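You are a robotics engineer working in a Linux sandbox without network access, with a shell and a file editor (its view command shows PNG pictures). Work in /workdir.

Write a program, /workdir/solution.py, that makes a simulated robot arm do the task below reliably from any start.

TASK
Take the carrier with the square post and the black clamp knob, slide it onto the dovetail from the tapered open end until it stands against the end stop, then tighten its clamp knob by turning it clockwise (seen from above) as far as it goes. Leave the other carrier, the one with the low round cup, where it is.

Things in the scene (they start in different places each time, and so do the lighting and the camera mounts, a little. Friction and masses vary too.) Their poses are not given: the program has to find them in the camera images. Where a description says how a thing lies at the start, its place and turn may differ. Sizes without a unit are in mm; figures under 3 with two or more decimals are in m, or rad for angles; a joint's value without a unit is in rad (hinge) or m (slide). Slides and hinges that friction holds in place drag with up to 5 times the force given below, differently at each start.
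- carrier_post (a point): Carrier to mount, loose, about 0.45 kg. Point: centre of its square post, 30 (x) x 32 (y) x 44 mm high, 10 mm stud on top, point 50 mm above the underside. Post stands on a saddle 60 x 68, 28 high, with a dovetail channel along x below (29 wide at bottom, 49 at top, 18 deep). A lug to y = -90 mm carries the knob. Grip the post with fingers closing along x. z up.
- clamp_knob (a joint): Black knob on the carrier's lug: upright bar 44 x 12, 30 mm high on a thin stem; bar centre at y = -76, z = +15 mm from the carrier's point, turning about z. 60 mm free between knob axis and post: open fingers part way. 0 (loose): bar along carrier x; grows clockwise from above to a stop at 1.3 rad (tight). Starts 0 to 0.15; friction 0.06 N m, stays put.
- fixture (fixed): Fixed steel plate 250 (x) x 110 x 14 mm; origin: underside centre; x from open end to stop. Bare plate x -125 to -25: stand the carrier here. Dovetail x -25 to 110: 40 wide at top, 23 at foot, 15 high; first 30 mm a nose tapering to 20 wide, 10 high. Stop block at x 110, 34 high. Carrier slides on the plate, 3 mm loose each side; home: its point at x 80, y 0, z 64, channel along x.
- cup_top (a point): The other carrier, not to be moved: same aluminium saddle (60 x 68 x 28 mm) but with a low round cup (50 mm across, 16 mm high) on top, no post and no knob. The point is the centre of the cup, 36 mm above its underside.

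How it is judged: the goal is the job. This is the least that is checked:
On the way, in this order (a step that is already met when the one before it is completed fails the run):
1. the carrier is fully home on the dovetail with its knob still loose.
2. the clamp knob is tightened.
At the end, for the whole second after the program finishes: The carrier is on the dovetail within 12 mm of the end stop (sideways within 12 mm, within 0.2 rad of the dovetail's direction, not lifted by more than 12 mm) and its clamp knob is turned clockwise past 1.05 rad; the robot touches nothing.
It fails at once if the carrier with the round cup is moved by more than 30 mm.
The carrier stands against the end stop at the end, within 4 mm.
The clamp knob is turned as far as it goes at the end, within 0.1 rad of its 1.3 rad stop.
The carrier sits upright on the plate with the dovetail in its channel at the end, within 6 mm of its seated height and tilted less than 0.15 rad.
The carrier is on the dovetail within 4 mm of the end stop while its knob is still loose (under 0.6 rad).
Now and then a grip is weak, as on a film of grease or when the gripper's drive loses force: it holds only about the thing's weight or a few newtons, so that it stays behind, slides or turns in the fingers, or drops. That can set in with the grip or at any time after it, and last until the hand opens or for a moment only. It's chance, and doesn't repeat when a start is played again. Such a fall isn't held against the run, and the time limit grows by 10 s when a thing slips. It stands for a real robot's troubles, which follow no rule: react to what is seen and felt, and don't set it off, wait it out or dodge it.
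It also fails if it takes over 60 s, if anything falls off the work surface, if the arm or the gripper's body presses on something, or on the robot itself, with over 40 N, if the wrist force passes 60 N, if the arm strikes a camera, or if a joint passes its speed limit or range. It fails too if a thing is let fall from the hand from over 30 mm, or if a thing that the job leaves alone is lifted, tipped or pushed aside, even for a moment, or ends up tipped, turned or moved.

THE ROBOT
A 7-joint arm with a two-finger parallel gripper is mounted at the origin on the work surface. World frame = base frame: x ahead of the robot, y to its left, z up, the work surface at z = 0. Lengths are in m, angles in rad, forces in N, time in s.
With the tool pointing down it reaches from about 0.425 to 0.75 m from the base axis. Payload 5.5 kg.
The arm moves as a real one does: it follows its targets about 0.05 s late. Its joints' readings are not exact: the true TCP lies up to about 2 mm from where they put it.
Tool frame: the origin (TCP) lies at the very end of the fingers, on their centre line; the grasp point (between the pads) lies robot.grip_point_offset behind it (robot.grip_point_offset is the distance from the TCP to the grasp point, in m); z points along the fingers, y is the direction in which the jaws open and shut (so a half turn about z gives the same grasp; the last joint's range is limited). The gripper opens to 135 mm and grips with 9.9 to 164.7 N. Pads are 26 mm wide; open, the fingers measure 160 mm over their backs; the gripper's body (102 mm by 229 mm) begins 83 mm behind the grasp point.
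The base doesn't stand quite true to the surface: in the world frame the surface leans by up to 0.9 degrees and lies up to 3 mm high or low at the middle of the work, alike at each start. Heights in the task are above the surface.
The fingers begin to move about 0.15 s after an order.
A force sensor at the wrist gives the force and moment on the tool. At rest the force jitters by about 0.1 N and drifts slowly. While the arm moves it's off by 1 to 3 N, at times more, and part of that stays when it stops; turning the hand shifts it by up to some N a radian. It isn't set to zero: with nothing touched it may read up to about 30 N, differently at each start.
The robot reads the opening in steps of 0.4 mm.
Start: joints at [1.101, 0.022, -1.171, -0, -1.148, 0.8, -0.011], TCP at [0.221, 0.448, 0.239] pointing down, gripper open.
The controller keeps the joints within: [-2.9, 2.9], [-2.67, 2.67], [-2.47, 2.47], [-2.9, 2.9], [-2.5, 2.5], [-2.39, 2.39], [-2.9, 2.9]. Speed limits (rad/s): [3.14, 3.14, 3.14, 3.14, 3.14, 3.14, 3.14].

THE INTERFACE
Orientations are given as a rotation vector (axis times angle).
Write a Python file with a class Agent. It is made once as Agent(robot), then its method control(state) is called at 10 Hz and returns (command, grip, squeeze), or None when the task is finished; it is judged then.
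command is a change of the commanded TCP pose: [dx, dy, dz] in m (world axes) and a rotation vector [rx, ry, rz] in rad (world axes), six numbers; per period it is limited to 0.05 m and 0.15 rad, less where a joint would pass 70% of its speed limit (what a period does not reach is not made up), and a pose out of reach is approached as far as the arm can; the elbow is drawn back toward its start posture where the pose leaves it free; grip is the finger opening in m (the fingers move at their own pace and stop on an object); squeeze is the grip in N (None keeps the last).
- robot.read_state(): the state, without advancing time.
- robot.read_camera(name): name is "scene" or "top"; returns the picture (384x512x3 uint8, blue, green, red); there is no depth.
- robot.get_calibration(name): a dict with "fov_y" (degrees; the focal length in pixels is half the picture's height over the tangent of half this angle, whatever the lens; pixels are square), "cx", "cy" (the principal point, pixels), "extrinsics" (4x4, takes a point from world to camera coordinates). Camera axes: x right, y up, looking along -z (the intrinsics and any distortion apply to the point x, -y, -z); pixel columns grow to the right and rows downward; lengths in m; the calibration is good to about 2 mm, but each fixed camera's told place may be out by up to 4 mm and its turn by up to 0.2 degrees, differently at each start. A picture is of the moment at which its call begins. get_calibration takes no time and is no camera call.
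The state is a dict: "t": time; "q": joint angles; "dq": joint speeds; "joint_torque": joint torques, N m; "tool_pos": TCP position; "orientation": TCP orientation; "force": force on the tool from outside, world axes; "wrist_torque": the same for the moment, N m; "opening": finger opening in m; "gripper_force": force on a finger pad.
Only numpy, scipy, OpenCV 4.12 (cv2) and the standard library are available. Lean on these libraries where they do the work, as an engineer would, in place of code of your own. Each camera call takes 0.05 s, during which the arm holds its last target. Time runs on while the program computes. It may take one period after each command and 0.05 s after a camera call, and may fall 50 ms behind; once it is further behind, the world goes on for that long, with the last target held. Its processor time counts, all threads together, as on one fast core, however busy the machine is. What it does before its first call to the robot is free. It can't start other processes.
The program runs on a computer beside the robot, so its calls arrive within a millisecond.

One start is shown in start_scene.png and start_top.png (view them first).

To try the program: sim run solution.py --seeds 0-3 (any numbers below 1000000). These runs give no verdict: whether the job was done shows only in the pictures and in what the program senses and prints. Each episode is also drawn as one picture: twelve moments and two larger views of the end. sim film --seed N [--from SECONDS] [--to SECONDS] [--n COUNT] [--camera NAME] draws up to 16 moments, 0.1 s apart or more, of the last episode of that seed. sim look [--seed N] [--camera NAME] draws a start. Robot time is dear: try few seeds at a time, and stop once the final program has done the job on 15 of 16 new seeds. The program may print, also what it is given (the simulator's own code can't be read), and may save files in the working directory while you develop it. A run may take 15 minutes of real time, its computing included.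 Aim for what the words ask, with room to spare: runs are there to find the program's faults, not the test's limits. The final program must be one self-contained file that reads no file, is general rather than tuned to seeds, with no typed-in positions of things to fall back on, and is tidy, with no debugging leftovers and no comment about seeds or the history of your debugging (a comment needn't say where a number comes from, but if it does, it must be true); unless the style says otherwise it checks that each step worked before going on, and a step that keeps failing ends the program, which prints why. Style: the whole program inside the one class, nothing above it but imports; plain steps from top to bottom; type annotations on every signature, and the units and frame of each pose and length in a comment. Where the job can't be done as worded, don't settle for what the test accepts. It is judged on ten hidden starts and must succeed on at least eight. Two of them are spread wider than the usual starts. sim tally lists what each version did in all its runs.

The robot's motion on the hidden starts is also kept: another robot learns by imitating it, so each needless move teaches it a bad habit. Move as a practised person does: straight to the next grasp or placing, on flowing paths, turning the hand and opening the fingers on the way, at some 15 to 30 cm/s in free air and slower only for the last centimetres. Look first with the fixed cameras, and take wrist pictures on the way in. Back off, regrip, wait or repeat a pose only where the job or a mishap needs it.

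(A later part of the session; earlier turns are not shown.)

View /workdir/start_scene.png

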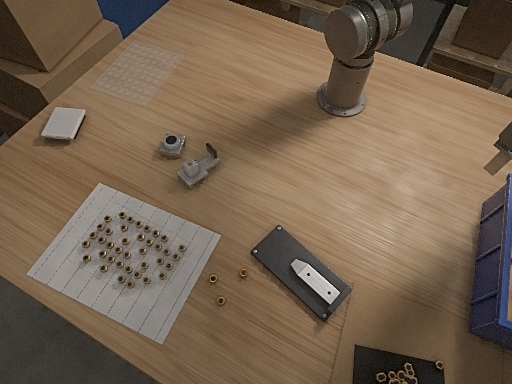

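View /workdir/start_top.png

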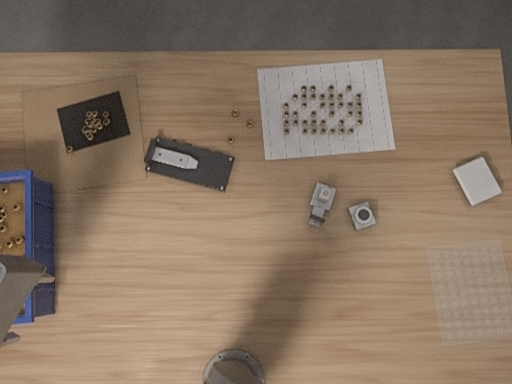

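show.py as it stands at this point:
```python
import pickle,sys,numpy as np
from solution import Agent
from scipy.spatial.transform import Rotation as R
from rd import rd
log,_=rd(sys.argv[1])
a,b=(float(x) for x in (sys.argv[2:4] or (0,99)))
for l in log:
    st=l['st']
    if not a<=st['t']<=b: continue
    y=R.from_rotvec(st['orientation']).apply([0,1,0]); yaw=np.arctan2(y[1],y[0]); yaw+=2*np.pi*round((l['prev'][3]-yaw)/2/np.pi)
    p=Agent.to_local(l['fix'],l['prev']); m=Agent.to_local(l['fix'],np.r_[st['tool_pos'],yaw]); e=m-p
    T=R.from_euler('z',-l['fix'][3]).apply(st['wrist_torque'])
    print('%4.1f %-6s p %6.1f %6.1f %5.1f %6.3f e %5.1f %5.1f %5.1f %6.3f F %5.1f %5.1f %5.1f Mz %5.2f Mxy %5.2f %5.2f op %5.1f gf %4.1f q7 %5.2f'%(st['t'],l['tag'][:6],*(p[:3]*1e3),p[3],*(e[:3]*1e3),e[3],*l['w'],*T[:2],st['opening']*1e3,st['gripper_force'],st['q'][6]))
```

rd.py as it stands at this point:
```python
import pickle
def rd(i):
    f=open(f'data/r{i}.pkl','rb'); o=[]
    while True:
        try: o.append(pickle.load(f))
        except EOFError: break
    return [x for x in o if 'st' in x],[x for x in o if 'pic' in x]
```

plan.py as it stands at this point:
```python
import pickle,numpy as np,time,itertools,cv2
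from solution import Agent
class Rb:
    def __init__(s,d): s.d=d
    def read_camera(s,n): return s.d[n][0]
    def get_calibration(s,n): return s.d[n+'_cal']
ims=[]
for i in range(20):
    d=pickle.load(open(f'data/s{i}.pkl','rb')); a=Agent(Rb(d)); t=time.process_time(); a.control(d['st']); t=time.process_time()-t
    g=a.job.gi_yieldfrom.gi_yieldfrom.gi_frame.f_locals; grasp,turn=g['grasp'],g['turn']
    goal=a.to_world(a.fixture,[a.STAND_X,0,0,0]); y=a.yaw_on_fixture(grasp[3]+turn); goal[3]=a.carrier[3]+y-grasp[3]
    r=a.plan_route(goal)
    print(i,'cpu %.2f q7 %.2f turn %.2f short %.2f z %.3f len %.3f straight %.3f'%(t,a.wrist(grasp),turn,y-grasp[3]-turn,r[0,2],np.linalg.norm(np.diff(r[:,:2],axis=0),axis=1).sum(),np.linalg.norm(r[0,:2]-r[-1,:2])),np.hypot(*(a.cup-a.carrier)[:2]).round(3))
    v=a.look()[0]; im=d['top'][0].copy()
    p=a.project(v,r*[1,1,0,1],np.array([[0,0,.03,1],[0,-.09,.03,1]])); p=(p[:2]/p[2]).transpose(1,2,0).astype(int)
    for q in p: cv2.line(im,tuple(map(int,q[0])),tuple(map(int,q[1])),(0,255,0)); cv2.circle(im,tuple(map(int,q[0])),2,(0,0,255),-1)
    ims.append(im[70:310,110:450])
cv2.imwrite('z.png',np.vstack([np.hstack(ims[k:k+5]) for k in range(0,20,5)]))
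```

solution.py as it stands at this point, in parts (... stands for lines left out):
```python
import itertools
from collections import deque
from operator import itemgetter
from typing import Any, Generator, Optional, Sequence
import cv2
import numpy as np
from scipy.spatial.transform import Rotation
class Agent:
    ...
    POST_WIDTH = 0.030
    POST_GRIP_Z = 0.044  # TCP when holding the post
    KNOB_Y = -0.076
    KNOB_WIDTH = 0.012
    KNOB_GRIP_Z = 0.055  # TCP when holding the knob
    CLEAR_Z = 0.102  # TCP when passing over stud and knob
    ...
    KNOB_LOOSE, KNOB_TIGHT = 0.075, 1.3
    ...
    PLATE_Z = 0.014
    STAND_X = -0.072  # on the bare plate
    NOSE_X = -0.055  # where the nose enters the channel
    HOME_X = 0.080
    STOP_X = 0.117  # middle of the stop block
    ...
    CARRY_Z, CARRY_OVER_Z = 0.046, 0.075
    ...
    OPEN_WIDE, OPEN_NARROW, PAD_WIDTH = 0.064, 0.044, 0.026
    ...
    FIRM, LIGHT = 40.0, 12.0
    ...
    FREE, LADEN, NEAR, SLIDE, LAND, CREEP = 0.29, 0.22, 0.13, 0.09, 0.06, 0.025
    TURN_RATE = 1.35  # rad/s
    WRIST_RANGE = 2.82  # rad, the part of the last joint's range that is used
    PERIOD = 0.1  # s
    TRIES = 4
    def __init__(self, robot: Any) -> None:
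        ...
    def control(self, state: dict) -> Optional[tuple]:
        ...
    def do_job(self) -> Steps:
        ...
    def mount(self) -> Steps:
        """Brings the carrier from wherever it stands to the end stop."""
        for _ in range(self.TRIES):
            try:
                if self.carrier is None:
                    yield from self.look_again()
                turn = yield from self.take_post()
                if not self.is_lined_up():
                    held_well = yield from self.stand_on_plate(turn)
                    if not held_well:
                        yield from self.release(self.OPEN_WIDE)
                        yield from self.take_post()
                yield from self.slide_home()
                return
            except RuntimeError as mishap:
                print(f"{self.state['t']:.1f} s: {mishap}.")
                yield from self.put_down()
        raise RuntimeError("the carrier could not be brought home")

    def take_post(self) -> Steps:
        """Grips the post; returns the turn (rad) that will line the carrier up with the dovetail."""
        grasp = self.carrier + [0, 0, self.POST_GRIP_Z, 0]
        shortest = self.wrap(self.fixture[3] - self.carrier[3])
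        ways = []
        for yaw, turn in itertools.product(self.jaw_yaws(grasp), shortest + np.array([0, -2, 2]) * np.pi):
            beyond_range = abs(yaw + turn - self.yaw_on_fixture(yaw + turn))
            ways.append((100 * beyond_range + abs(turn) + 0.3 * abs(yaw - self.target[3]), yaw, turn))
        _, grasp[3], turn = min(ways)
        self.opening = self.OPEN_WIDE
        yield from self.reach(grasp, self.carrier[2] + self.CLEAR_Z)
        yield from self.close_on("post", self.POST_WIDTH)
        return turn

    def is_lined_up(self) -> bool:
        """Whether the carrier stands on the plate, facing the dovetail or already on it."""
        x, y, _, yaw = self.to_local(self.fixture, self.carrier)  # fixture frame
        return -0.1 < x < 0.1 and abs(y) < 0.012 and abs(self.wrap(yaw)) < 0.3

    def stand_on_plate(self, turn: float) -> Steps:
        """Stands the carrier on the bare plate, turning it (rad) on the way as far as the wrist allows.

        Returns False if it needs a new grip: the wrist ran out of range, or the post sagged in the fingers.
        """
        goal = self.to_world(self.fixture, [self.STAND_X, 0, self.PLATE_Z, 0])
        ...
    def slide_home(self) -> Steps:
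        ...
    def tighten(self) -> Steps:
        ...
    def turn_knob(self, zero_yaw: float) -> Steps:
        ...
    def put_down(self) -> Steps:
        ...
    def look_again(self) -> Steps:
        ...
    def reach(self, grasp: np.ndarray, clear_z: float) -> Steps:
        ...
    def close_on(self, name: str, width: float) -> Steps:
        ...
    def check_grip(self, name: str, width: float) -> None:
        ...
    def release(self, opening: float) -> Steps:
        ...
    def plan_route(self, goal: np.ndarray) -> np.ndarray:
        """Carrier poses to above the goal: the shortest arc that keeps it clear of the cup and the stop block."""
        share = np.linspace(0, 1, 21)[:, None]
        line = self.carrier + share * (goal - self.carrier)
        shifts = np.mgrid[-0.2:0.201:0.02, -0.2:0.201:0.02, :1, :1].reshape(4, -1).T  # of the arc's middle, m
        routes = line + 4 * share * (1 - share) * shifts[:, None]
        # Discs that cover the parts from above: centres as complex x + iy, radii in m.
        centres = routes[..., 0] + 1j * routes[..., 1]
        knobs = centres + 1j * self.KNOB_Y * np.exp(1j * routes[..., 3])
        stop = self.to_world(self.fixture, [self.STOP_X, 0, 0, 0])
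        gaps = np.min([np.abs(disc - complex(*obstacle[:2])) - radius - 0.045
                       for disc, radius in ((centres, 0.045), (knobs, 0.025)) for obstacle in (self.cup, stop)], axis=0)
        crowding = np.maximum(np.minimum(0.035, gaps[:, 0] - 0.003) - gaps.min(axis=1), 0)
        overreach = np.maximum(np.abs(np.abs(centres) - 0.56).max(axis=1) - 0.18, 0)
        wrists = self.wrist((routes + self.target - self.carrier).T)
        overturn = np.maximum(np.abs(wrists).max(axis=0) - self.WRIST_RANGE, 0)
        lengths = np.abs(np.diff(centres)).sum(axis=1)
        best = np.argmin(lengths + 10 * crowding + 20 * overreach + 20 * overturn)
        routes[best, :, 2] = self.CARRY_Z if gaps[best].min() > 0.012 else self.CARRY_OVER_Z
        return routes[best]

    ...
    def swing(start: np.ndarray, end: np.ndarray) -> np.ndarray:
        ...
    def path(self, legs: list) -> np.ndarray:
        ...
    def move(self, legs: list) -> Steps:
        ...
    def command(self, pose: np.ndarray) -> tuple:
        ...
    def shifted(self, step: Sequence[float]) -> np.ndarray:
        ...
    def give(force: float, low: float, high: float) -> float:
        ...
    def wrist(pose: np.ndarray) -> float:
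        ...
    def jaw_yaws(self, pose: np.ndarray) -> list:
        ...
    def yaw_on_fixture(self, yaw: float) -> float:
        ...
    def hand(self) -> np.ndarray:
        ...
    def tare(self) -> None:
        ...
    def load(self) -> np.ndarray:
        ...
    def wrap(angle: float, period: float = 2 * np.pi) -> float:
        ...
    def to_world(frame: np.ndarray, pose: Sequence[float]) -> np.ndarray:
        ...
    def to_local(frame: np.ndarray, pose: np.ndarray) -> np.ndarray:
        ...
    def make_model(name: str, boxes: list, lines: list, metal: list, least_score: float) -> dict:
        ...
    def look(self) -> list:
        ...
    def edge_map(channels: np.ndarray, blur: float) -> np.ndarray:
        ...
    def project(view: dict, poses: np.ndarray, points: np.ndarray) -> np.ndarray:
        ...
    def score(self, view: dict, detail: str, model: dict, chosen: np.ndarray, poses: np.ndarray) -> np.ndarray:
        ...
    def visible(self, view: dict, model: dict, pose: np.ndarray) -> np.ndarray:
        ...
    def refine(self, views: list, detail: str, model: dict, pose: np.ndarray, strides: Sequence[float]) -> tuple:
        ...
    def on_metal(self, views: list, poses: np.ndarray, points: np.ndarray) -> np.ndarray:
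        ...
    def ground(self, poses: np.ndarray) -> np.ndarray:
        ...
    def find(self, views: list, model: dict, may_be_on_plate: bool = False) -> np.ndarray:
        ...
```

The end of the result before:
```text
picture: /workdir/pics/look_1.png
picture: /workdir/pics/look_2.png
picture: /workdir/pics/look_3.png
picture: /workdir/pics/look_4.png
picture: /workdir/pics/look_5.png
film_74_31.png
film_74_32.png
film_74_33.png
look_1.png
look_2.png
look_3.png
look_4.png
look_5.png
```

```bash
cd /workdir; sed -i 's/range(20):/range(50):/' plan.py; OPENBLAS_NUM_THREADS=1 python3 plan.py | awk '($9>0.01||$9<-0.01||$11>0.05||$5>2.7||$5<-2.7)'; python3 - <<'E'
import cv2,pickle,numpy as np
for k,s in enumerate((14,15,17,18,19)):
    im=cv2.resize(cv2.imread(f'pics/look_{k+1}.png'),(512,384)).astype(float)
    print(s,np.argmin([np.abs(im-pickle.load(open(f'data/s{i}.pkl','rb'))['top'][0]).mean() for i in range(50)]))
E
```

```text
16 cpu 0.40 q7 0.12 turn -2.40 short 0.43 z 0.046 len 0.254 straight 0.254 0.145
31 cpu 0.36 q7 0.31 turn 4.01 short -0.22 z 0.046 len 0.450 straight 0.363 0.134
14 16
15 14
17 17
18 18
19 19
```

```bash
cd /workdir; python3 - <<'E'
s=open('solution.py').read()
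a='''            beyond_range = abs(yaw + turn - self.yaw_on_fixture(yaw + turn))
            ways.append((100 * beyond_range + abs(turn) + 0.3 * abs(yaw - self.target[3]), yaw, turn))
'''
b='''            left_over = abs(yaw + turn - self.yaw_on_fixture(yaw + turn))  # rad, beyond the wrist's range
            regrip = 10 + 4 * left_over if left_over >= 0.02 else 0
            ways.append((regrip + abs(turn) + 0.3 * abs(yaw - self.target[3]), yaw, turn))
'''
assert a in s
open('solution.py','w').write(s.replace(a,b))
E
bash mk.sh; sim run dev.py --seeds 14; sim run dev.py --seeds 31; bash mk.sh force2.py; sim run dev.py --seeds 31
```

```text
seed 14: ran (23.22 s, 0.82 s of it while the program computed)
  peaks (forces smoothed over 0.04 s; joint_speed as a share of its limit): {'wrist_N': 27.12, 'joint_speed': 0.53}
  printed:
    log 18
    14.3 s: the carrier is against the stop, at x = 76.0 mm.
    18.6 s: the knob is tight, at 1.33 rad and 1.02 N m.
    done at 19.475
    final carrier in fixture 0.34 [78.5 -1.3 14.   8.3] cup moved [0. 0.]
seed 14 drawn, picture: /workdir/pics/film_75_14.png
1 run
seed 31: ran (24.97 s, 0.77 s of it while the program computed)
  peaks (forces smoothed over 0.04 s; joint_speed as a share of its limit): {'wrist_N': 22.7, 'joint_speed': 0.44}
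  printed:
    log 19
    15.9 s: the carrier is against the stop, at x = 79.9 mm.
    20.2 s: the knob is tight, at 1.33 rad and 0.64 N m.
    done at 21.1333
    final carrier in fixture 0.24 [79.2  0.  14.   2.1] cup moved [0.  0.1]
seed 31 drawn, picture: /workdir/pics/film_76_31.png
1 run
seed 31: ran (27.22 s, 1.02 s of it while the program computed)
  peaks (forces smoothed over 0.04 s; joint_speed as a share of its limit): {'wrist_N': 19.23, 'joint_speed': 0.44}
  printed:
    log 20
    drop at -0.16805483729112716 7.3833
    7.6 s: the post is forcing the fingers apart.
    18.2 s: the carrier is against the stop, at x = 79.7 mm.
    22.5 s: the knob is tight, at 1.33 rad and 0.61 N m.
    done at 23.425
    final carrier in fixture 0.24 [79.5  0.  14.   4.2] cup moved [-0.1  0. ]
seed 31 drawn, picture: /workdir/pics/film_77_31.png
1 run
```

```bash
cd /workdir; python3 show.py 18 5.5 14.5 | cut -c1-130 | awk 'NR%2'; sim film --seed 14 --from 4 --to 19 --n 16
```

```bash
cd /workdir; cat > force3.py <<'E'
    def meddle(s,c,tag):
        # fingers give way for a moment in the slide and in the knob turn
        cnt=s.__dict__.setdefault('cnt',{}); cnt[tag]=cnt.get(tag,0)+1
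        if tag=='slide_home' and cnt[tag] in (10,11): return c[0],.037,c[2]
        if tag=='turn_knob' and cnt[tag] in (8,9): return c[0],.02,c[2]
        return c
E
bash mk.sh force3.py; sim run dev.py --seeds 34-35 | grep -v drawn
```

```text
 5.6 stand_ p -227.2   62.8  90.0 -1.411 e -10.8   2.9   3.0  0.054 F   0.9  -0.5  -0.2 Mz -0.02 Mxy  0.00 -0.04 op  29.8 gf 40.0 
 5.8 stand_ p -194.7   49.6  90.0 -1.681 e -10.3   3.6   3.0  0.054 F   0.1   0.6   0.3 Mz -0.02 Mxy -0.02 -0.02 op  29.8 gf 40.0 
 6.0 stand_ p -162.3   36.5  90.0 -1.951 e -10.2   3.8   3.0  0.054 F   0.0   0.1   0.0 Mz -0.01 Mxy -0.03 -0.00 op  29.8 gf 40.0 
 6.2 stand_ p -129.9   23.4  90.0 -2.221 e  -9.6   5.9   3.0  0.054 F   0.7  -0.6  -0.1 Mz -0.02 Mxy -0.03  0.01 op  29.8 gf 40.0 
 6.4 stand_ p  -97.4   10.3  90.0 -2.491 e  -9.8   5.7   3.0  0.054 F  -0.7   0.1  -0.1 Mz -0.01 Mxy -0.00  0.03 op  29.8 gf 40.0 
 6.6 stand_ p  -75.8    1.5  86.0 -2.671 e  -6.5   2.8   4.6  0.026 F  -0.7  -1.0   0.9 Mz -0.01 Mxy -0.03 -0.01 op  29.8 gf 40.0 
 6.8 stand_ p  -72.0   -0.0  75.6 -2.703 e  -2.5   1.2   9.5 -0.004 F  -0.3  -0.3   1.5 Mz -0.02 Mxy  0.02  0.00 op  29.8 gf 12.0 
 7.0 stand_ p  -72.0   -0.0  66.6 -2.703 e  -1.1  -0.0   5.0 -0.003 F  -0.5   0.1   0.0 Mz -0.01 Mxy  0.01  0.02 op  29.8 gf 12.0 
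 7.2 releas p  -72.0   -0.0  63.6 -2.703 e  -0.6  -0.7   3.3 -0.001 F  -2.3   1.6  14.0 Mz -0.00 Mxy  0.38  0.12 op  30.2 gf 12.0 
 7.4 reach  p  -72.8   -0.4  68.6 -2.705 e   0.4   0.0  -2.1  0.001 F   0.3  -0.1   0.0 Mz  0.00 Mxy -0.00  0.04 op  52.0 gf  0.0 
 7.6 reach  p  -72.8   -0.4  84.0 -2.705 e   0.1  -1.9  -8.6 -0.000 F   0.3  -0.1  -0.0 Mz  0.00 Mxy -0.04  0.04 op  63.7 gf  0.0 
 7.8 reach  p  -72.8   -0.4 109.9 -2.620 e   0.3  -0.4  -8.8 -0.030 F  -0.1   0.0   0.9 Mz  0.00 Mxy -0.03  0.03 op  64.1 gf  0.0 
 8.0 reach  p  -72.7   -0.4 116.0 -2.388 e   0.2  -1.0  -2.9 -0.061 F   0.2  -1.0  -0.4 Mz -0.00 Mxy -0.03  0.02 op  64.1 gf  0.0 
 8.2 reach  p  -72.6   -0.3 116.0 -2.118 e   0.1  -0.8  -2.8 -0.064 F   0.2  -0.0  -0.3 Mz  0.01 Mxy -0.02  0.01 op  64.1 gf  0.0 
 8.4 reach  p  -72.6   -0.3 116.0 -1.848 e   0.1  -0.7  -2.8 -0.064 F  -0.1   0.4   0.0 Mz  0.01 Mxy -0.01 -0.01 op  64.1 gf  0.0 
 8.6 reach  p  -72.5   -0.3 116.0 -1.578 e   0.0  -0.7  -2.8 -0.064 F  -0.2  -0.3  -1.2 Mz  0.02 Mxy -0.01 -0.03 op  64.1 gf  0.0 
 8.8 reach  p  -72.4   -0.2 116.0 -1.308 e  -0.0  -0.7  -2.8 -0.064 F   0.0   0.1   0.1 Mz  0.02 Mxy  0.00 -0.03 op  64.1 gf  0.0 
 9.0 reach  p  -72.4   -0.2 116.0 -1.038 e  -0.1  -0.6  -2.9 -0.064 F  -0.1  -0.3   0.2 Mz  0.02 Mxy  0.01 -0.05 op  64.1 gf  0.0 
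 9.2 reach  p  -72.3   -0.2 116.0 -0.768 e  -0.1  -0.6  -2.9 -0.064 F   0.0   0.0   0.1 Mz  0.01 Mxy  0.02 -0.04 op  64.1 gf  0.0 
 9.4 reach  p  -72.2   -0.1 116.0 -0.498 e  -0.2  -0.6  -2.9 -0.064 F  -0.5   0.1  -0.9 Mz  0.02 Mxy  0.05 -0.05 op  64.1 gf  0.0 
 9.6 reach  p  -72.2   -0.1 116.0 -0.228 e  -0.3  -0.5  -2.9 -0.065 F   0.0   0.0   0.0 Mz  0.01 Mxy  0.05 -0.04 op  64.1 gf  0.0 
 9.8 reach  p  -72.1   -0.0 116.0  0.042 e  -0.3  -0.5  -2.9 -0.065 F   0.2   0.4  -0.8 Mz  0.00 Mxy  0.06 -0.04 op  64.1 gf  0.0 
10.0 reach  p  -72.0   -0.0 114.5  0.297 e  -0.4  -0.5  -1.4 -0.058 F   0.2  -0.4   0.4 Mz  0.00 Mxy  0.07 -0.02 op  64.1 gf  0.0 
10.2 reach  p  -72.0   -0.0 101.1  0.427 e   0.0   2.0   6.5 -0.025 F   0.0   0.0   0.0 Mz -0.00 Mxy  0.08 -0.02 op  64.1 gf  0.0 
10.4 reach  p  -72.0   -0.0  76.5  0.439 e  -0.0  -0.3  10.5 -0.002 F   0.0   0.1   0.0 Mz -0.00 Mxy  0.08 -0.02 op  64.1 gf  0.0 
10.6 reach  p  -72.0   -0.0  60.3  0.439 e   0.4  -0.0   4.7 -0.001 F  -0.3  -0.6   0.0 Mz -0.00 Mxy  0.10 -0.02 op  64.1 gf  0.0 
10.8 close_ p  -72.0   -0.0  58.0  0.439 e   0.4  -0.1   0.9 -0.001 F  -0.2   0.1   0.1 Mz -0.01 Mxy  0.09 -0.01 op  64.1 gf  0.0 
11.0 close_ p  -72.0   -0.0  58.0  0.439 e   0.3  -0.3   0.8  0.000 F  -0.1   0.1   0.3 Mz -0.00 Mxy  0.09 -0.01 op  42.2 gf  0.0 
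11.2 move   p  -72.0   -0.0  60.3  0.439 e   0.4  -0.5  -1.5  0.000 F   0.4   0.4   3.8 Mz  0.00 Mxy  0.25 -0.23 op  30.2 gf 12.0 
11.4 move   p  -72.0   -0.0  60.3  0.344 e   0.3  -0.5  -1.5  0.033 F  -0.7   0.7   4.2 Mz  0.04 Mxy  0.31 -0.09 op  30.2 gf 12.0 
11.6 move   p  -72.0   -0.0  60.3  0.122 e   0.3  -0.5  -1.5  0.055 F  -0.4  -0.1   4.8 Mz  0.05 Mxy  0.33 -0.11 op  30.2 gf 12.0 
11.8 move   p  -72.0   -0.0  60.3  0.007 e   0.3  -0.5  -1.5  0.020 F  -0.9   0.8   4.5 Mz  0.05 Mxy  0.32 -0.14 op  30.2 gf 12.0 
12.0 slide_ p  -69.0    0.0  60.3  0.000 e  -1.5  -0.7  -1.5  0.001 F  -2.5   0.4   5.9 Mz  0.01 Mxy  0.26  0.35 op  30.2 gf 12.0 
12.2 slide_ p  -54.0    0.0  60.3  0.000 e  -4.8  -2.5  -1.4  0.000 F  -3.4   0.1   9.4 Mz  0.01 Mxy  0.18  0.60 op  30.2 gf 12.0 
12.4 slide_ p  -36.0    0.0  60.3  0.000 e  -4.7  -3.5  -1.1  0.000 F  -5.8  -6.9   4.8 Mz -0.23 Mxy -1.68  1.57 op  30.2 gf 12.0 
12.6 slide_ p  -24.5   -1.1  60.3  0.000 e  -1.7  -4.7  -0.8  0.000 F  -5.0 -10.6   3.5 Mz -0.29 Mxy -2.48  1.25 op  30.2 gf 12.1 
12.8 slide_ p  -19.5   -2.7  60.3  0.000 e  -1.7  -3.4  -0.8 -0.000 F  -4.2  -8.9   6.3 Mz -0.21 Mxy -1.97  1.04 op  30.2 gf 12.1 
13.0 slide_ p   -5.5   -3.8  60.3  0.000 e  -4.5  -2.8  -0.8 -0.000 F  -3.8  -3.6  10.5 Mz -0.03 Mxy -0.70  0.77 op  30.2 gf 12.0 
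13.2 slide_ p   12.5   -3.9  60.3  0.000 e  -4.4  -3.2  -0.8  0.001 F  -3.6  -2.6  12.5 Mz  0.03 Mxy -0.41  0.74 op  30.2 gf 12.0 
13.4 slide_ p   30.5   -4.1  60.5  0.000 e  -4.4  -3.1  -0.9  0.001 F  -5.5  -6.1  14.7 Mz  0.13 Mxy -1.37  1.23 op  30.2 gf 12.0 
13.6 slide_ p   48.5   -5.1  60.8  0.000 e  -4.3  -1.9  -0.9  0.001 F  -3.4  -6.9  -0.7 Mz  0.19 Mxy -1.64  0.54 op  30.2 gf 12.0 
13.8 slide_ p   64.9   -5.6  60.8  0.000 e  -3.3  -1.5  -0.9  0.001 F  -2.7  -2.8   5.3 Mz  0.10 Mxy -0.64  0.50 op  30.2 gf 12.0 
14.0 slide_ p   72.0   -5.6  60.8  0.000 e  -1.0  -1.5  -0.8  0.001 F  -2.9  -2.3   6.7 Mz  0.06 Mxy -0.43  0.49 op  29.8 gf 40.0 
14.2 slide_ p   77.0   -5.6  60.8  0.000 e  -1.3  -1.5  -0.7  0.001 F -13.4  -2.7   8.5 Mz  0.38 Mxy -0.51  3.37 op  29.8 gf 39.9 
14.4 releas p   79.5   -5.6  60.8  0.000 e  -3.5  -1.5  -0.6  0.001 F -21.0  -3.2   8.5 Mz  0.86 Mxy -0.60  5.35 op  29.8 gf 39.9 
picture: /workdir/pics/part_0_14.png
```

```text
seed 34: ran (21.14 s, 0.84 s of it while the program computed)
  peaks (forces smoothed over 0.04 s; joint_speed as a share of its limit): {'wrist_N': 22.18, 'joint_speed': 0.45}
  printed:
    log 22
    8.1 s: the grip on the post has lost its force.
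    11.0 s: the carrier is against the stop, at x = 81.8 mm.
    14.7 s: the knob is forcing the fingers apart.
    16.6 s: the knob is tight, at 1.31 rad and 0.79 N m.
    done at 17.5167
    final carrier in fixture 0.30 [80.   1.4 14.   8.3] cup moved [ 0.  -0.1]
seed 35: ran (22.57 s, 0.78 s of it while the program computed)
  peaks (forces smoothed over 0.04 s; joint_speed as a share of its limit): {'wrist_N': 25.66, 'joint_speed': 0.43}
  printed:
    log 21
    9.0 s: the grip on the post has lost its force.
    12.2 s: the carrier is against the stop, at x = 81.8 mm.
    15.9 s: the grip on the knob has lost its force.
    17.8 s: the knob is tight, at 1.32 rad and 0.86 N m.
    done at 18.7083
    final carrier in fixture 0.30 [78.5 -0.4 14.  22.9] cup moved [ 0.  -0.1]
2 run
```

View /workdir/pics/part_0_14.png

```bash
cd /workdir; python3 - <<'E'
from rd import rd
import numpy as np
for i in (18,5,19,21,22):
    log,_=rd(i); C=[l for l in log if l['tag']=='stand_on_plate']
    print(i,' '.join('%.0f/%.1f'%(l['st']['gripper_force'],l['st']['force'][2]-C[0]['st']['force'][2]) for l in C), 'z',C[-1]['st']['tool_pos'][2])
E
sed -n 1,330p solution.py
```

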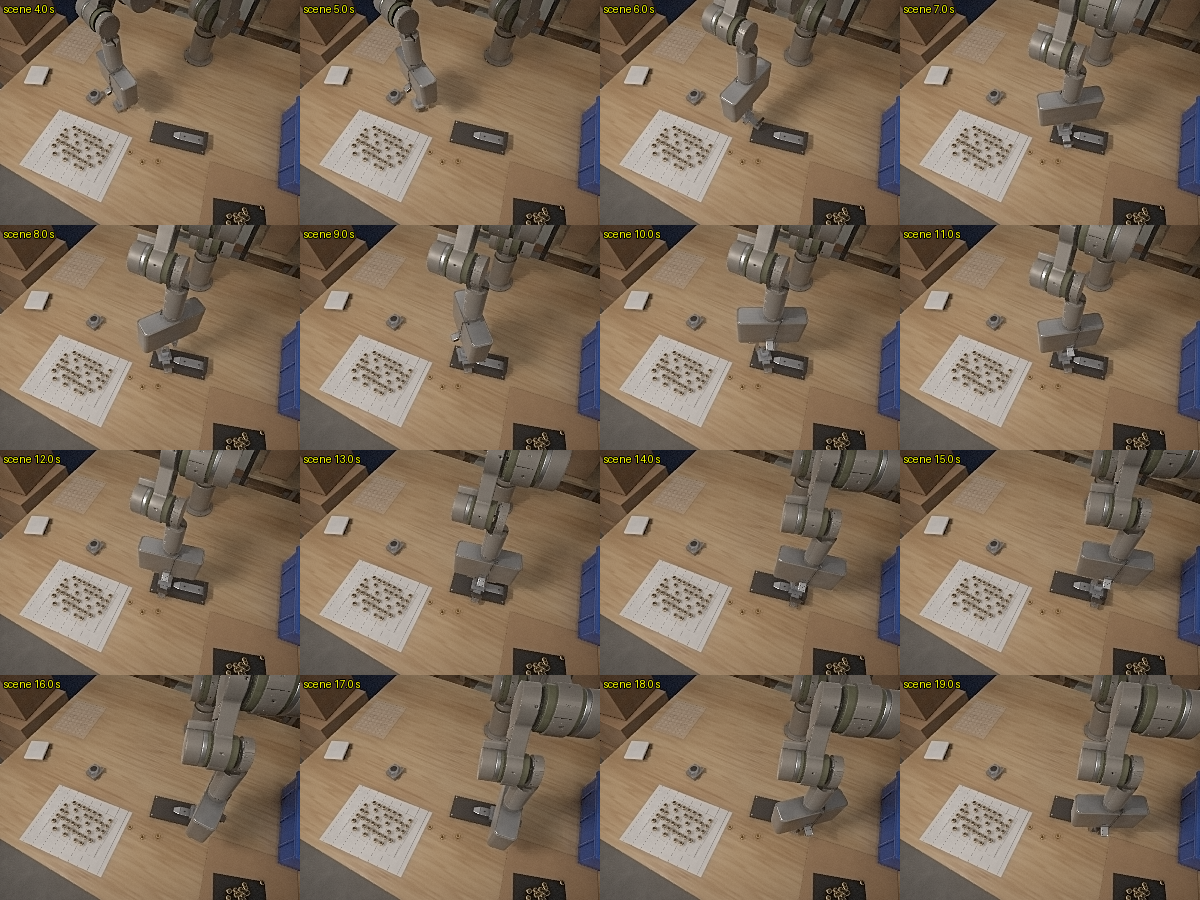

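```text
18 12/0.0 40/-0.1 40/-5.9 40/-7.2 40/-6.0 40/-5.1 40/-4.6 40/-5.7 40/-4.8 40/-5.2 40/-5.4 40/-5.0 40/-4.6 40/-5.5 40/-5.2 40/-4.6 40/-5.3 40/-5.3 40/-5.4 40/-4.5 40/-4.4 12/-4.8 12/-3.8 12/-5.3 12/-5.3 z 0.07159747488289178
5 12/0.0 40/0.1 40/-6.0 40/-5.1 40/-5.7 40/-4.0 40/-3.2 40/-4.1 40/-3.6 40/-4.1 40/-3.8 40/-4.0 40/-4.2 40/-4.2 40/-4.5 40/-4.7 40/-3.1 40/-3.6 40/-4.2 40/-4.8 40/-4.5 40/-4.5 40/-3.8 40/-4.2 40/-4.4 40/-4.9 40/-5.4 40/-3.9 40/-5.4 40/-5.3 40/-4.7 40/-5.7 40/-4.9 40/-4.4 40/-4.9 40/-4.2 12/-4.9 12/-3.5 12/-4.4 z 0.07482258535268173
19 12/0.0 40/0.5 40/-4.7 40/-4.3 40/-4.1 40/-3.8 40/-1.2 40/-2.3 40/-2.2 40/-2.0 40/-2.6 40/-3.5 40/-3.1 40/-3.0 40/-2.9 40/-2.9 40/-3.5 40/-3.5 40/-2.3 40/-3.6 40/-3.5 40/-3.1 40/-3.2 40/-4.0 40/-2.8 40/-2.7 40/-2.6 40/-3.2 40/-2.4 40/-2.9 40/-4.2 40/-3.0 40/-2.2 40/-2.3 40/-2.2 12/-2.8 12/-1.9 12/-2.4 12/-3.3 12/-3.3 12/-3.2 z 0.06271039856006691
21 12/0.0 40/0.4 40/-4.9 40/-5.5 40/-4.2 40/-3.4 40/-2.2 40/-2.0 40/-3.7 40/-4.2 40/-3.0 40/-3.4 40/-4.5 40/-4.3 40/-3.5 40/-2.6 40/-4.3 40/-4.9 40/-3.5 40/-4.5 40/-3.7 40/-3.2 40/-3.6 12/-3.5 12/-3.8 12/-3.2 12/-4.4 12/-3.8 12/-3.3 z 0.06412106948821332
22 12/0.0 40/0.0 40/-8.5 40/-8.1 40/-6.2 40/-6.0 40/-6.8 40/-5.3 40/-6.1 40/-7.0 40/-6.6 40/-6.5 40/-6.8 40/-5.3 40/-6.3 40/-5.9 40/-5.7 40/-5.9 40/-5.4 40/-7.0 40/-6.7 40/-5.9 12/-5.9 12/-6.7 12/-6.6 12/-6.3 12/-5.9 12/-6.0 12/-6.3 z 0.06284571551259394
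import itertools
from collections import deque
from operator import itemgetter
from typing import Any, Generator, Optional, Sequence

import cv2
import numpy as np
from scipy.spatial.transform import Rotation


class Agent:
    """Slides the post carrier home on the dovetail and tightens its knob.

    A pose is [x, y, z, yaw] in m and rad, in the world frame unless stated otherwise.
    A part's pose is that of its underside centre and its x axis. The hand always points
    down; its pose is that of the TCP and of the line along which the jaws close.
    A load is [fx, fy, fz, mz] on the tool in N and N m, along the fixture's axes.
    Steps are generators that yield one command a period and raise RuntimeError on a mishap.
    """

    Steps = Generator[tuple, None, Any]

    # Carrier frame, m.
    POST_WIDTH = 0.030
    POST_GRIP_Z = 0.044  # TCP when holding the post
    KNOB_Y = -0.076
    KNOB_WIDTH = 0.012
    KNOB_GRIP_Z = 0.055  # TCP when holding the knob
    CLEAR_Z = 0.102  # TCP when passing over stud and knob
    # Knob angles, rad, clockwise from the carrier's x axis.
    KNOB_LOOSE, KNOB_TIGHT = 0.075, 1.3
    # Fixture frame, m: where the carrier's pose lies.
    PLATE_Z = 0.014
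    STAND_X = -0.072  # on the bare plate
    NOSE_X = -0.055  # where the nose enters the channel
    HOME_X = 0.080
    STOP_X = 0.117  # middle of the stop block
    # World frame, m: the carrier's underside on its way, beside the cup or over it.
    CARRY_Z, CARRY_OVER_Z = 0.046, 0.075
    # Fingers, m.
    OPEN_WIDE, OPEN_NARROW, PAD_WIDTH = 0.064, 0.044, 0.026
    # Squeezes, N. Under the light one the pads slip before the arm can press hard on the plate.
    FIRM, LIGHT = 40.0, 12.0
    # Speeds, m/s.
    FREE, LADEN, NEAR, SLIDE, LAND, CREEP = 0.29, 0.22, 0.13, 0.09, 0.06, 0.025
    TURN_RATE = 1.35  # rad/s
    WRIST_RANGE = 2.82  # rad, the part of the last joint's range that is used
    PERIOD = 0.1  # s
    TRIES = 4

    def __init__(self, robot: Any) -> None:
        cv2.setNumThreads(1)
        self.robot = robot
        # Shapes in mm, each in its part's frame.
        rim = np.linspace(0, 2 * np.pi, 17)
        saddle = (-30, 30, -34, 34, 0, 28)
        self.carrier_model = self.make_model(
            "post carrier",
            boxes=[saddle, (-15, 15, -16, 16, 28, 72), (-17, 17, -90, -34, 12, 22), (-22, 22, -82, -70, 50, 80)],
            lines=[],
            metal=[(0, 0, 28), (0, 25, 28), (20, -20, 28), (-20, -20, 28), (0, -50, 22)],
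            least_score=0.17)
        self.fixture_model = self.make_model(
            "fixture",
            boxes=[(-125, 125, -55, 55, 0, 14), (110, 123, -38, 38, 14, 48)],
            lines=[[(110, 20, 29), (5, 20, 29), (-25, 10, 24), (-25, -10, 24), (5, -20, 29), (110, -20, 29)]],
            metal=[(0, 0, 14), (105, 35, 14), (-105, 35, 14), (105, -35, 14), (-105, -35, 14)],
            least_score=0.35)
        self.cup_model = self.make_model(
            "cup carrier",
            boxes=[saddle],
            lines=[[(r * np.cos(a), r * np.sin(a), 44) for a in rim] for r in (25, 18)],
            metal=[(0, 0, 28), (20, 20, 28), (-20, -20, 28), (20, -20, 28), (-20, 20, 28)],
            least_score=0.25)
        self.fixture, self.cup = np.zeros(4), np.zeros(4)  # poses, set by the first look
        self.carrier: Optional[np.ndarray] = None  # pose, or None while it is not known to stand anywhere
        self.state: dict = {}
        self.readings: deque = deque(maxlen=3)  # latest wrist readings, N and N m, world axes
        self.zero = np.zeros(4)  # the reading that counts as no load
        self.target = np.zeros(4)  # commanded hand pose
        self.opening, self.squeeze = self.OPEN_WIDE, self.LIGHT
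        self.job = self.do_job()

    def control(self, state: dict) -> Optional[tuple]:
        """Takes the job one period further."""
        self.state = state
        self.readings.append(np.r_[state["force"], state["wrist_torque"][2]])
        return next(self.job, None)

    # ------------------------------------------------------------------ the job

    def do_job(self) -> Steps:
        """Look, mount the carrier, tighten the knob, lift the hand clear."""
        self.target[3] = self.wrist(np.r_[self.state["tool_pos"], 0]) - self.state["q"][6]
        self.target = self.hand()
        try:
            views = self.look()
            self.fixture = self.find(views, self.fixture_model)
            self.cup = self.find(views, self.cup_model)
            self.carrier = self.find(views, self.carrier_model)
            yield from self.mount()
            yield from self.tighten()
        except RuntimeError as reason:
            print(f"Giving up: {reason}.")
        yield from self.move([(self.target + [0, 0, 0.05, 0], self.LADEN)])

    def mount(self) -> Steps:
        """Brings the carrier from wherever it stands to the end stop."""
        for _ in range(self.TRIES):
            try:
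                if self.carrier is None:
                    yield from self.look_again()
                turn = yield from self.take_post()
                if not self.is_lined_up():
                    held_well = yield from self.stand_on_plate(turn)
                    if not held_well:
                        yield from self.release(self.OPEN_WIDE)
                        yield from self.take_post()
                yield from self.slide_home()
                return
            except RuntimeError as mishap:
                print(f"{self.state['t']:.1f} s: {mishap}.")
                yield from self.put_down()
        raise RuntimeError("the carrier could not be brought home")

    def take_post(self) -> Steps:
        """Grips the post; returns the turn (rad) that will line the carrier up with the dovetail."""
        grasp = self.carrier + [0, 0, self.POST_GRIP_Z, 0]
        shortest = self.wrap(self.fixture[3] - self.carrier[3])
        ways = []
        for yaw, turn in itertools.product(self.jaw_yaws(grasp), shortest + np.array([0, -2, 2]) * np.pi):
            left_over = abs(yaw + turn - self.yaw_on_fixture(yaw + turn))  # rad, beyond the wrist's range
            regrip = 10 + 4 * left_over if left_over >= 0.02 else 0
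            ways.append((regrip + abs(turn) + 0.3 * abs(yaw - self.target[3]), yaw, turn))
        _, grasp[3], turn = min(ways)
        self.opening = self.OPEN_WIDE
        yield from self.reach(grasp, self.carrier[2] + self.CLEAR_Z)
        yield from self.close_on("post", self.POST_WIDTH)
        return turn

    def is_lined_up(self) -> bool:
        """Whether the carrier stands on the plate, facing the dovetail or already on it."""
        x, y, _, yaw = self.to_local(self.fixture, self.carrier)  # fixture frame
        return -0.1 < x < 0.1 and abs(y) < 0.012 and abs(self.wrap(yaw)) < 0.3

    def stand_on_plate(self, turn: float) -> Steps:
        """Stands the carrier on the bare plate, turning it (rad) on the way as far as the wrist allows.

        Returns False if it needs a new grip: the wrist ran out of range, or the post sagged in the fingers.
        """
        goal = self.to_world(self.fixture, [self.STAND_X, 0, self.PLATE_Z, 0])
        lined_up_yaw = self.target[3] + turn
        goal[3] = self.carrier[3] + self.yaw_on_fixture(lined_up_yaw) - self.target[3]
        hold = self.target - self.carrier  # hand pose less carrier pose
        route = self.plan_route(goal) + hold
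        landing, margin = goal + hold, np.array([0, 0, 0.01, 0])
        legs = [(route[0], self.NEAR), *((pose, self.LADEN) for pose in route[1:]),
                (landing + margin, self.LAND), (landing - 1.5 * margin, self.CREEP)]
        self.carrier, self.squeeze = None, self.FIRM
        for pose in self.path(legs):
            yield self.command(pose)
            self.check_grip("post", self.POST_WIDTH)
            if np.hypot(*self.load()[:2]) > 15:
                raise RuntimeError("the carrier bumped into something")
            if np.linalg.norm(pose[:2] - goal[:2]) < 0.01 and pose[2] < route[-1][2] - 0.001:
                self.squeeze = self.LIGHT
                if self.load()[2] > 5:
                    break
            else:
                self.tare()
        else:
            raise RuntimeError("the carrier did not meet the plate")
        self.carrier = goal
        sagged = self.hand()[2] - landing[2] > 0.012
        return not sagged and abs(landing[3] - lined_up_yaw) < 0.02

    def slide_home(self) -> Steps:
        """Pushes the carrier along the dovetail, giving way to its flanks, until the stop is felt."""
        yield self.command(np.r_[self.target[:2], self.hand()[2] + 0.0015, self.target[3]])  # ease off the plate
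        x, y, _, yaw = self.to_local(self.fixture, self.target)  # fixture frame, as x and y below
        askew = self.wrap(-yaw, np.pi)
        if x < self.NOSE_X and (abs(askew) > 0.05 or abs(y) > 0.003):
            yield from self.move([(self.shifted([0, -y, 0, askew]), self.LAND)])
        speed = 0.0
        for _ in range(80):
            fx, fy, fz, _ = self.load()
            to_go = self.HOME_X - self.to_local(self.fixture, self.target)[0]  # m
            limit = self.CREEP if np.hypot(fx, fy) > 10 else np.clip(4 * (to_go - 0.004), self.CREEP, self.SLIDE)
            speed = min(speed + 0.03, limit)
            self.squeeze = self.FIRM if to_go < 0.02 else self.LIGHT
            # The joints stick, so a target left far above the hand would later wedge the carrier upward.
            rise = min(self.give(fz, -3, 12), max(self.hand()[2] + 0.0025 - self.target[2], 0))
            turn = np.clip(self.wrap(self.fixture[3] - self.target[3], np.pi), -0.03, 0.03)
            yield self.command(self.shifted([speed * self.PERIOD, self.give(fy, -2.5, 2.5), rise, turn]))
            last_x, (x, y, _, _) = x, self.to_local(self.fixture, self.hand())
            self.carrier = self.to_world(self.fixture, [x, y, self.PLATE_Z, 0])
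            self.check_grip("post", self.POST_WIDTH)
            fx, fy, fz, _ = self.load()
            blocked = fx < -22 or (fx < -13 and x - last_x < 0.0006)
            if blocked and fz > -12 and abs(x - self.HOME_X) < 0.011:
                print(f"{self.state['t']:.1f} s: the carrier is against the stop, at x = {1000 * x:.1f} mm.")
                return
            if np.hypot(fx, fy) > 24 or abs(fz) > 45 or x > self.HOME_X + 0.015:
                break
        if not self.NOSE_X + 0.04 < x < self.HOME_X + 0.011:
            self.carrier = None
        raise RuntimeError("the carrier does not run home")

    def tighten(self) -> Steps:
        """Changes from the post to the knob and turns it to its stop."""
        home = self.carrier  # where the stop was felt
        grasp = self.to_world(home, [0, self.KNOB_Y, self.KNOB_GRIP_Z, np.pi / 2 - self.KNOB_LOOSE])
        usable = [yaw for yaw in self.jaw_yaws(grasp) if self.wrist(np.r_[grasp[:3], yaw - 1.5]) < self.WRIST_RANGE]
        grasp[3] = usable[np.argmin(np.abs(np.subtract(usable, self.target[3])))]
        zero_yaw = grasp[3] + self.KNOB_LOOSE  # the hand's yaw with the knob at 0
        yield from self.release(self.OPEN_NARROW)
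        for _ in range(self.TRIES):
            try:
                yield from self.reach(grasp, home[2] + self.CLEAR_Z)
                yield from self.close_on("knob", self.KNOB_WIDTH)
                yield from self.turn_knob(zero_yaw)
                yield from self.release(self.OPEN_NARROW)
                return
            except RuntimeError as mishap:
                print(f"{self.state['t']:.1f} s: {mishap}.")
                lag = max(self.state["opening"] - self.KNOB_WIDTH, 0) / self.PAD_WIDTH  # rad, bar behind the pads
                angle = np.clip(zero_yaw - self.hand()[3] - lag, self.KNOB_LOOSE, self.KNOB_TIGHT - 0.2)
                grasp[3] = zero_yaw - angle
                yield from self.release(self.OPEN_NARROW)
        raise RuntimeError("the knob could not be tightened")

    def turn_knob(self, zero_yaw: float) -> Steps:
        """Turns clockwise until the moment rises well above the knob's friction; zero_yaw is in rad."""
        drag = []  # N m, while the knob still runs free
        rate = 0.0
        while (to_go := self.KNOB_TIGHT - (zero_yaw - self.target[3])) > -0.25:
            fx, fy, _, _ = self.load()
            rate = min(rate + 0.5, np.clip(5 * to_go, 0.25, 1.2))  # rad/s
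            if to_go > 0.45:
                shift = [self.give(fx, -12, 12), self.give(fy, -6, 6)]
            else:
                self.squeeze, shift = self.FIRM, [0, 0]
            yield self.command(self.shifted([*shift, 0, -rate * self.PERIOD]))
            self.check_grip("knob", self.KNOB_WIDTH)
            angle, moment = zero_yaw - self.hand()[3], self.load()[3]
            if angle < self.KNOB_TIGHT - 0.12:
                drag.append(moment)
            if angle > self.KNOB_TIGHT - 0.07 and moment > np.median(drag[-4:] or [0.3]) + 0.35:
                print(f"{self.state['t']:.1f} s: the knob is tight, at {angle:.2f} rad and {moment:.2f} N m.")
                return
            if moment > 1.4:
                raise RuntimeError("the knob is stuck short of its stop")
        raise RuntimeError("the knob's stop was not felt")

    def put_down(self) -> Steps:
        """After a mishap: stops, lowers whatever still hangs in the fingers and lets go."""
        self.squeeze = self.LIGHT
        yield self.command(self.hand() + [0, 0, 0.002, 0])
        if self.carrier is None and self.opening == 0:
            floor = np.r_[self.target[:2], self.POST_GRIP_Z + self.PLATE_Z / 2, self.target[3]]
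            for pose in self.path([(floor, self.LAND)]):
                if self.state["opening"] < 0.004 or self.load()[2] > 5:
                    break
                yield self.command(pose)
        yield from self.release(self.OPEN_WIDE)

    def look_again(self) -> Steps:
        """Swings the arm out of the cameras' way and finds the carrier anew."""
        bearing = np.arctan2(self.target[1], self.target[0])
        sweep = min(0.7, 1.3 - bearing)  # rad about the base
        risen = np.r_[self.target[:2], max(self.target[2], 0.14), self.target[3]]
        aside = np.array([0.47 * np.cos(bearing + sweep), 0.47 * np.sin(bearing + sweep), 0.24, risen[3] + sweep])
        yield from self.move([(risen, self.LADEN)] + [(pose, self.FREE) for pose in self.swing(risen, aside)])
        self.carrier = self.find(self.look(), self.carrier_model, may_be_on_plate=True)

    # ------------------------------------------------------------------ the hand

    def reach(self, grasp: np.ndarray, clear_z: float) -> Steps:
        """Brings the open hand down on a grasp pose, crossing over at clear_z (m) or higher."""
        legs = [(grasp, self.NEAR)]
        offset = grasp - self.target
        if np.hypot(*offset[:2]) > 0.015 or abs(offset[3]) > 0.6:
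            risen = np.r_[self.target[:2], max(self.target[2], clear_z), self.target[3]]
            crossing = [(pose, self.FREE) for pose in self.swing(risen, np.r_[grasp[:2], clear_z, grasp[3]])]
            legs = [(risen, self.LADEN)] + crossing + legs
        self.tare()
        for pose in self.path(legs):
            yield self.command(pose)
            if np.linalg.norm(self.load()[:3]) > 20:
                self.carrier = None
                raise RuntimeError("the fingers ran into something")
            if np.linalg.norm(self.load()[:3]) < 5:
                self.tare()

    def close_on(self, name: str, width: float) -> Steps:
        """Closes on a thing of the given width (m), moving the hand to centre it if it will not budge."""
        self.opening, self.squeeze = 0.0, self.LIGHT
        for _ in range(9):
            fx, fy, _, _ = self.load()
            yield self.command(self.shifted([self.give(fx, -6, 6), self.give(fy, -4, 4), 0, 0]))
            if self.state["gripper_force"] > 0.7 * self.squeeze and self.state["opening"] < width + 0.0015:
                break
        self.check_grip(name, width)

    def check_grip(self, name: str, width: float) -> None:
        """Raises unless the jaws are pressing on a thing of the given width (m)."""
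        if self.state["opening"] < width - 0.004:
            self.carrier = None
            raise RuntimeError(f"the {name} is not in the fingers")
        if self.state["opening"] > width + 0.004:
            raise RuntimeError(f"the {name} is forcing the fingers apart")
        if self.state["gripper_force"] < self.LIGHT / 2:
            raise RuntimeError(f"the grip on the {name} has lost its force")

    def release(self, opening: float) -> Steps:
        """Opens the fingers (m), holding still until they are off the thing."""
        held_at = self.hand()
        loose = min(self.state["opening"] + 0.003, opening - 0.001)
        self.opening = opening
        for _ in range(10):
            if self.state["opening"] > loose:
                break
            yield self.command(self.target)
        yield self.command(held_at)

    # ------------------------------------------------------------------ moving

    def plan_route(self, goal: np.ndarray) -> np.ndarray:
        """Carrier poses to above the goal: the shortest arc that keeps it clear of the cup and the stop block."""
        share = np.linspace(0, 1, 21)[:, None]
```

```bash
cd /workdir; python3 - <<'E'
s=open('solution.py').read()
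def rep(a,b):
    global s
    assert s.count(a)==1,a
    s=s.replace(a,b)
rep('''                if self.load()[2] > 5:
                    break
            else:''','''                early = self.hand()[2] > landing[2] + margin[2]  # an early touch has to be a clear one
                if self.load()[2] > (12 if early else 5):
                    break
            else:''')
rep('''        sagged = self.hand()[2] - landing[2] > 0.012
        return not sagged and abs(landing[3] - lined_up_yaw) < 0.02
''','''        return abs(self.hand()[2] - landing[2]) < margin[2] and abs(landing[3] - lined_up_yaw) < 0.02
''')
rep("or the post sagged in the fingers","or the post slid in the fingers")
rep("np.array([0, 0, 0.01, 0])\n","np.array([0, 0, 0.01, 0])  # margin: doubt about the plate's height, m\n")
rep('''            if to_go > 0.45:
                shift = [self.give(fx, -12, 12), self.give(fy, -6, 6)]
            else:
                self.squeeze, shift = self.FIRM, [0, 0]
''','''            if to_go < 0.45 or self.state["opening"] > self.KNOB_WIDTH + 0.001:
                self.squeeze = self.FIRM
            # Small shifts make the arm press down, so it gives way only under the light squeeze.
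            shift = [self.give(fx, -12, 12), self.give(fy, -6, 6)] if self.squeeze == self.LIGHT else [0, 0]
''')
rep('''        """Brings the open hand down on a grasp pose''','''        """Brings the open hand down on a grasp pose''')
rep('''            if np.linalg.norm(self.load()[:3]) < 5:
                self.tare()''','''            if np.linalg.norm(self.load()[:3]) < 5:  # follow the sensor's drift
                self.tare()''')
rep('''        stop = self.to_world(self.fixture, [self.STOP_X''','''        stop = self.to_world(self.fixture, [self.STOP_X''')
rep("        sweep = min(0.7, 1.3 - bearing)  # rad about the base\n","        sweep = min(0.7, 1.3 - bearing)  # rad about the base; the poses below are the hand's\n")
open('solution.py','w').write(s)
E
awk 'length>120' solution.py; python3 -m pyflakes solution.py 2>/dev/null; sim run solution.py --seeds 100-107 | grep -v -e drawn -e printed
```

```text
        return np.mean((edge[..., 0] * (dv * dv - du * du) - edge[..., 1] * 2 * du * dv) / (du * du + dv * dv + 1e-9), 1)
seed 100: ran (16.12 s, 0.32 s of it while the program computed)
  peaks (forces smoothed over 0.04 s; joint_speed as a share of its limit): {'wrist_N': 23.69, 'joint_speed': 0.41}
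    9.6 s: the carrier is against the stop, at x = 83.5 mm.
    13.9 s: the knob is tight, at 1.31 rad and 0.59 N m.
seed 101: ran (17.1 s, 0.5 s of it while the program computed)
  peaks (forces smoothed over 0.04 s; joint_speed as a share of its limit): {'wrist_N': 26.2, 'joint_speed': 0.52}
    10.6 s: the carrier is against the stop, at x = 78.9 mm.
    14.9 s: the knob is tight, at 1.33 rad and 0.78 N m.
seed 102: ran (17.82 s, 0.52 s of it while the program computed)
  peaks (forces smoothed over 0.04 s; joint_speed as a share of its limit): {'wrist_N': 22.7, 'joint_speed': 0.45}
    11.4 s: the carrier is against the stop, at x = 77.8 mm.
    15.6 s: the knob is tight, at 1.30 rad and 0.60 N m.
seed 103: ran (17.36 s, 0.36 s of it while the program computed)
  peaks (forces smoothed over 0.04 s; joint_speed as a share of its limit): {'wrist_N': 41.53, 'joint_speed': 0.43}
    11.0 s: the carrier is against the stop, at x = 78.7 mm.
    15.2 s: the knob is tight, at 1.31 rad and 0.63 N m.
seed 104: ran (16.06 s, 0.46 s of it while the program computed)
  peaks (forces smoothed over 0.04 s; joint_speed as a share of its limit): {'wrist_N': 28.36, 'joint_speed': 0.45}
    9.7 s: the carrier is against the stop, at x = 79.5 mm.
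    13.9 s: the knob is tight, at 1.30 rad and 0.45 N m.
seed 105: ran (17.12 s, 0.53 s of it while the program computed)
  peaks (forces smoothed over 0.04 s; joint_speed as a share of its limit): {'wrist_N': 18.11, 'joint_speed': 0.44}
    10.7 s: the carrier is against the stop, at x = 78.1 mm.
    14.9 s: the knob is tight, at 1.33 rad and 0.74 N m.
seed 106: ran (17.22 s, 0.52 s of it while the program computed)
  peaks (forces smoothed over 0.04 s; joint_speed as a share of its limit): {'wrist_N': 20.91, 'joint_speed': 0.44}
    10.8 s: the carrier is against the stop, at x = 82.6 mm.
    15.0 s: the knob is tight, at 1.33 rad and 0.77 N m.
seed 107: ran (18.77 s, 0.57 s of it while the program computed)
  peaks (forces smoothed over 0.04 s; joint_speed as a share of its limit): {'wrist_N': 26.53, 'joint_speed': 0.44}
    12.2 s: the carrier is against the stop, at x = 83.8 mm.
    16.6 s: the knob is tight, at 1.36 rad and 0.93 N m.
8 run
```

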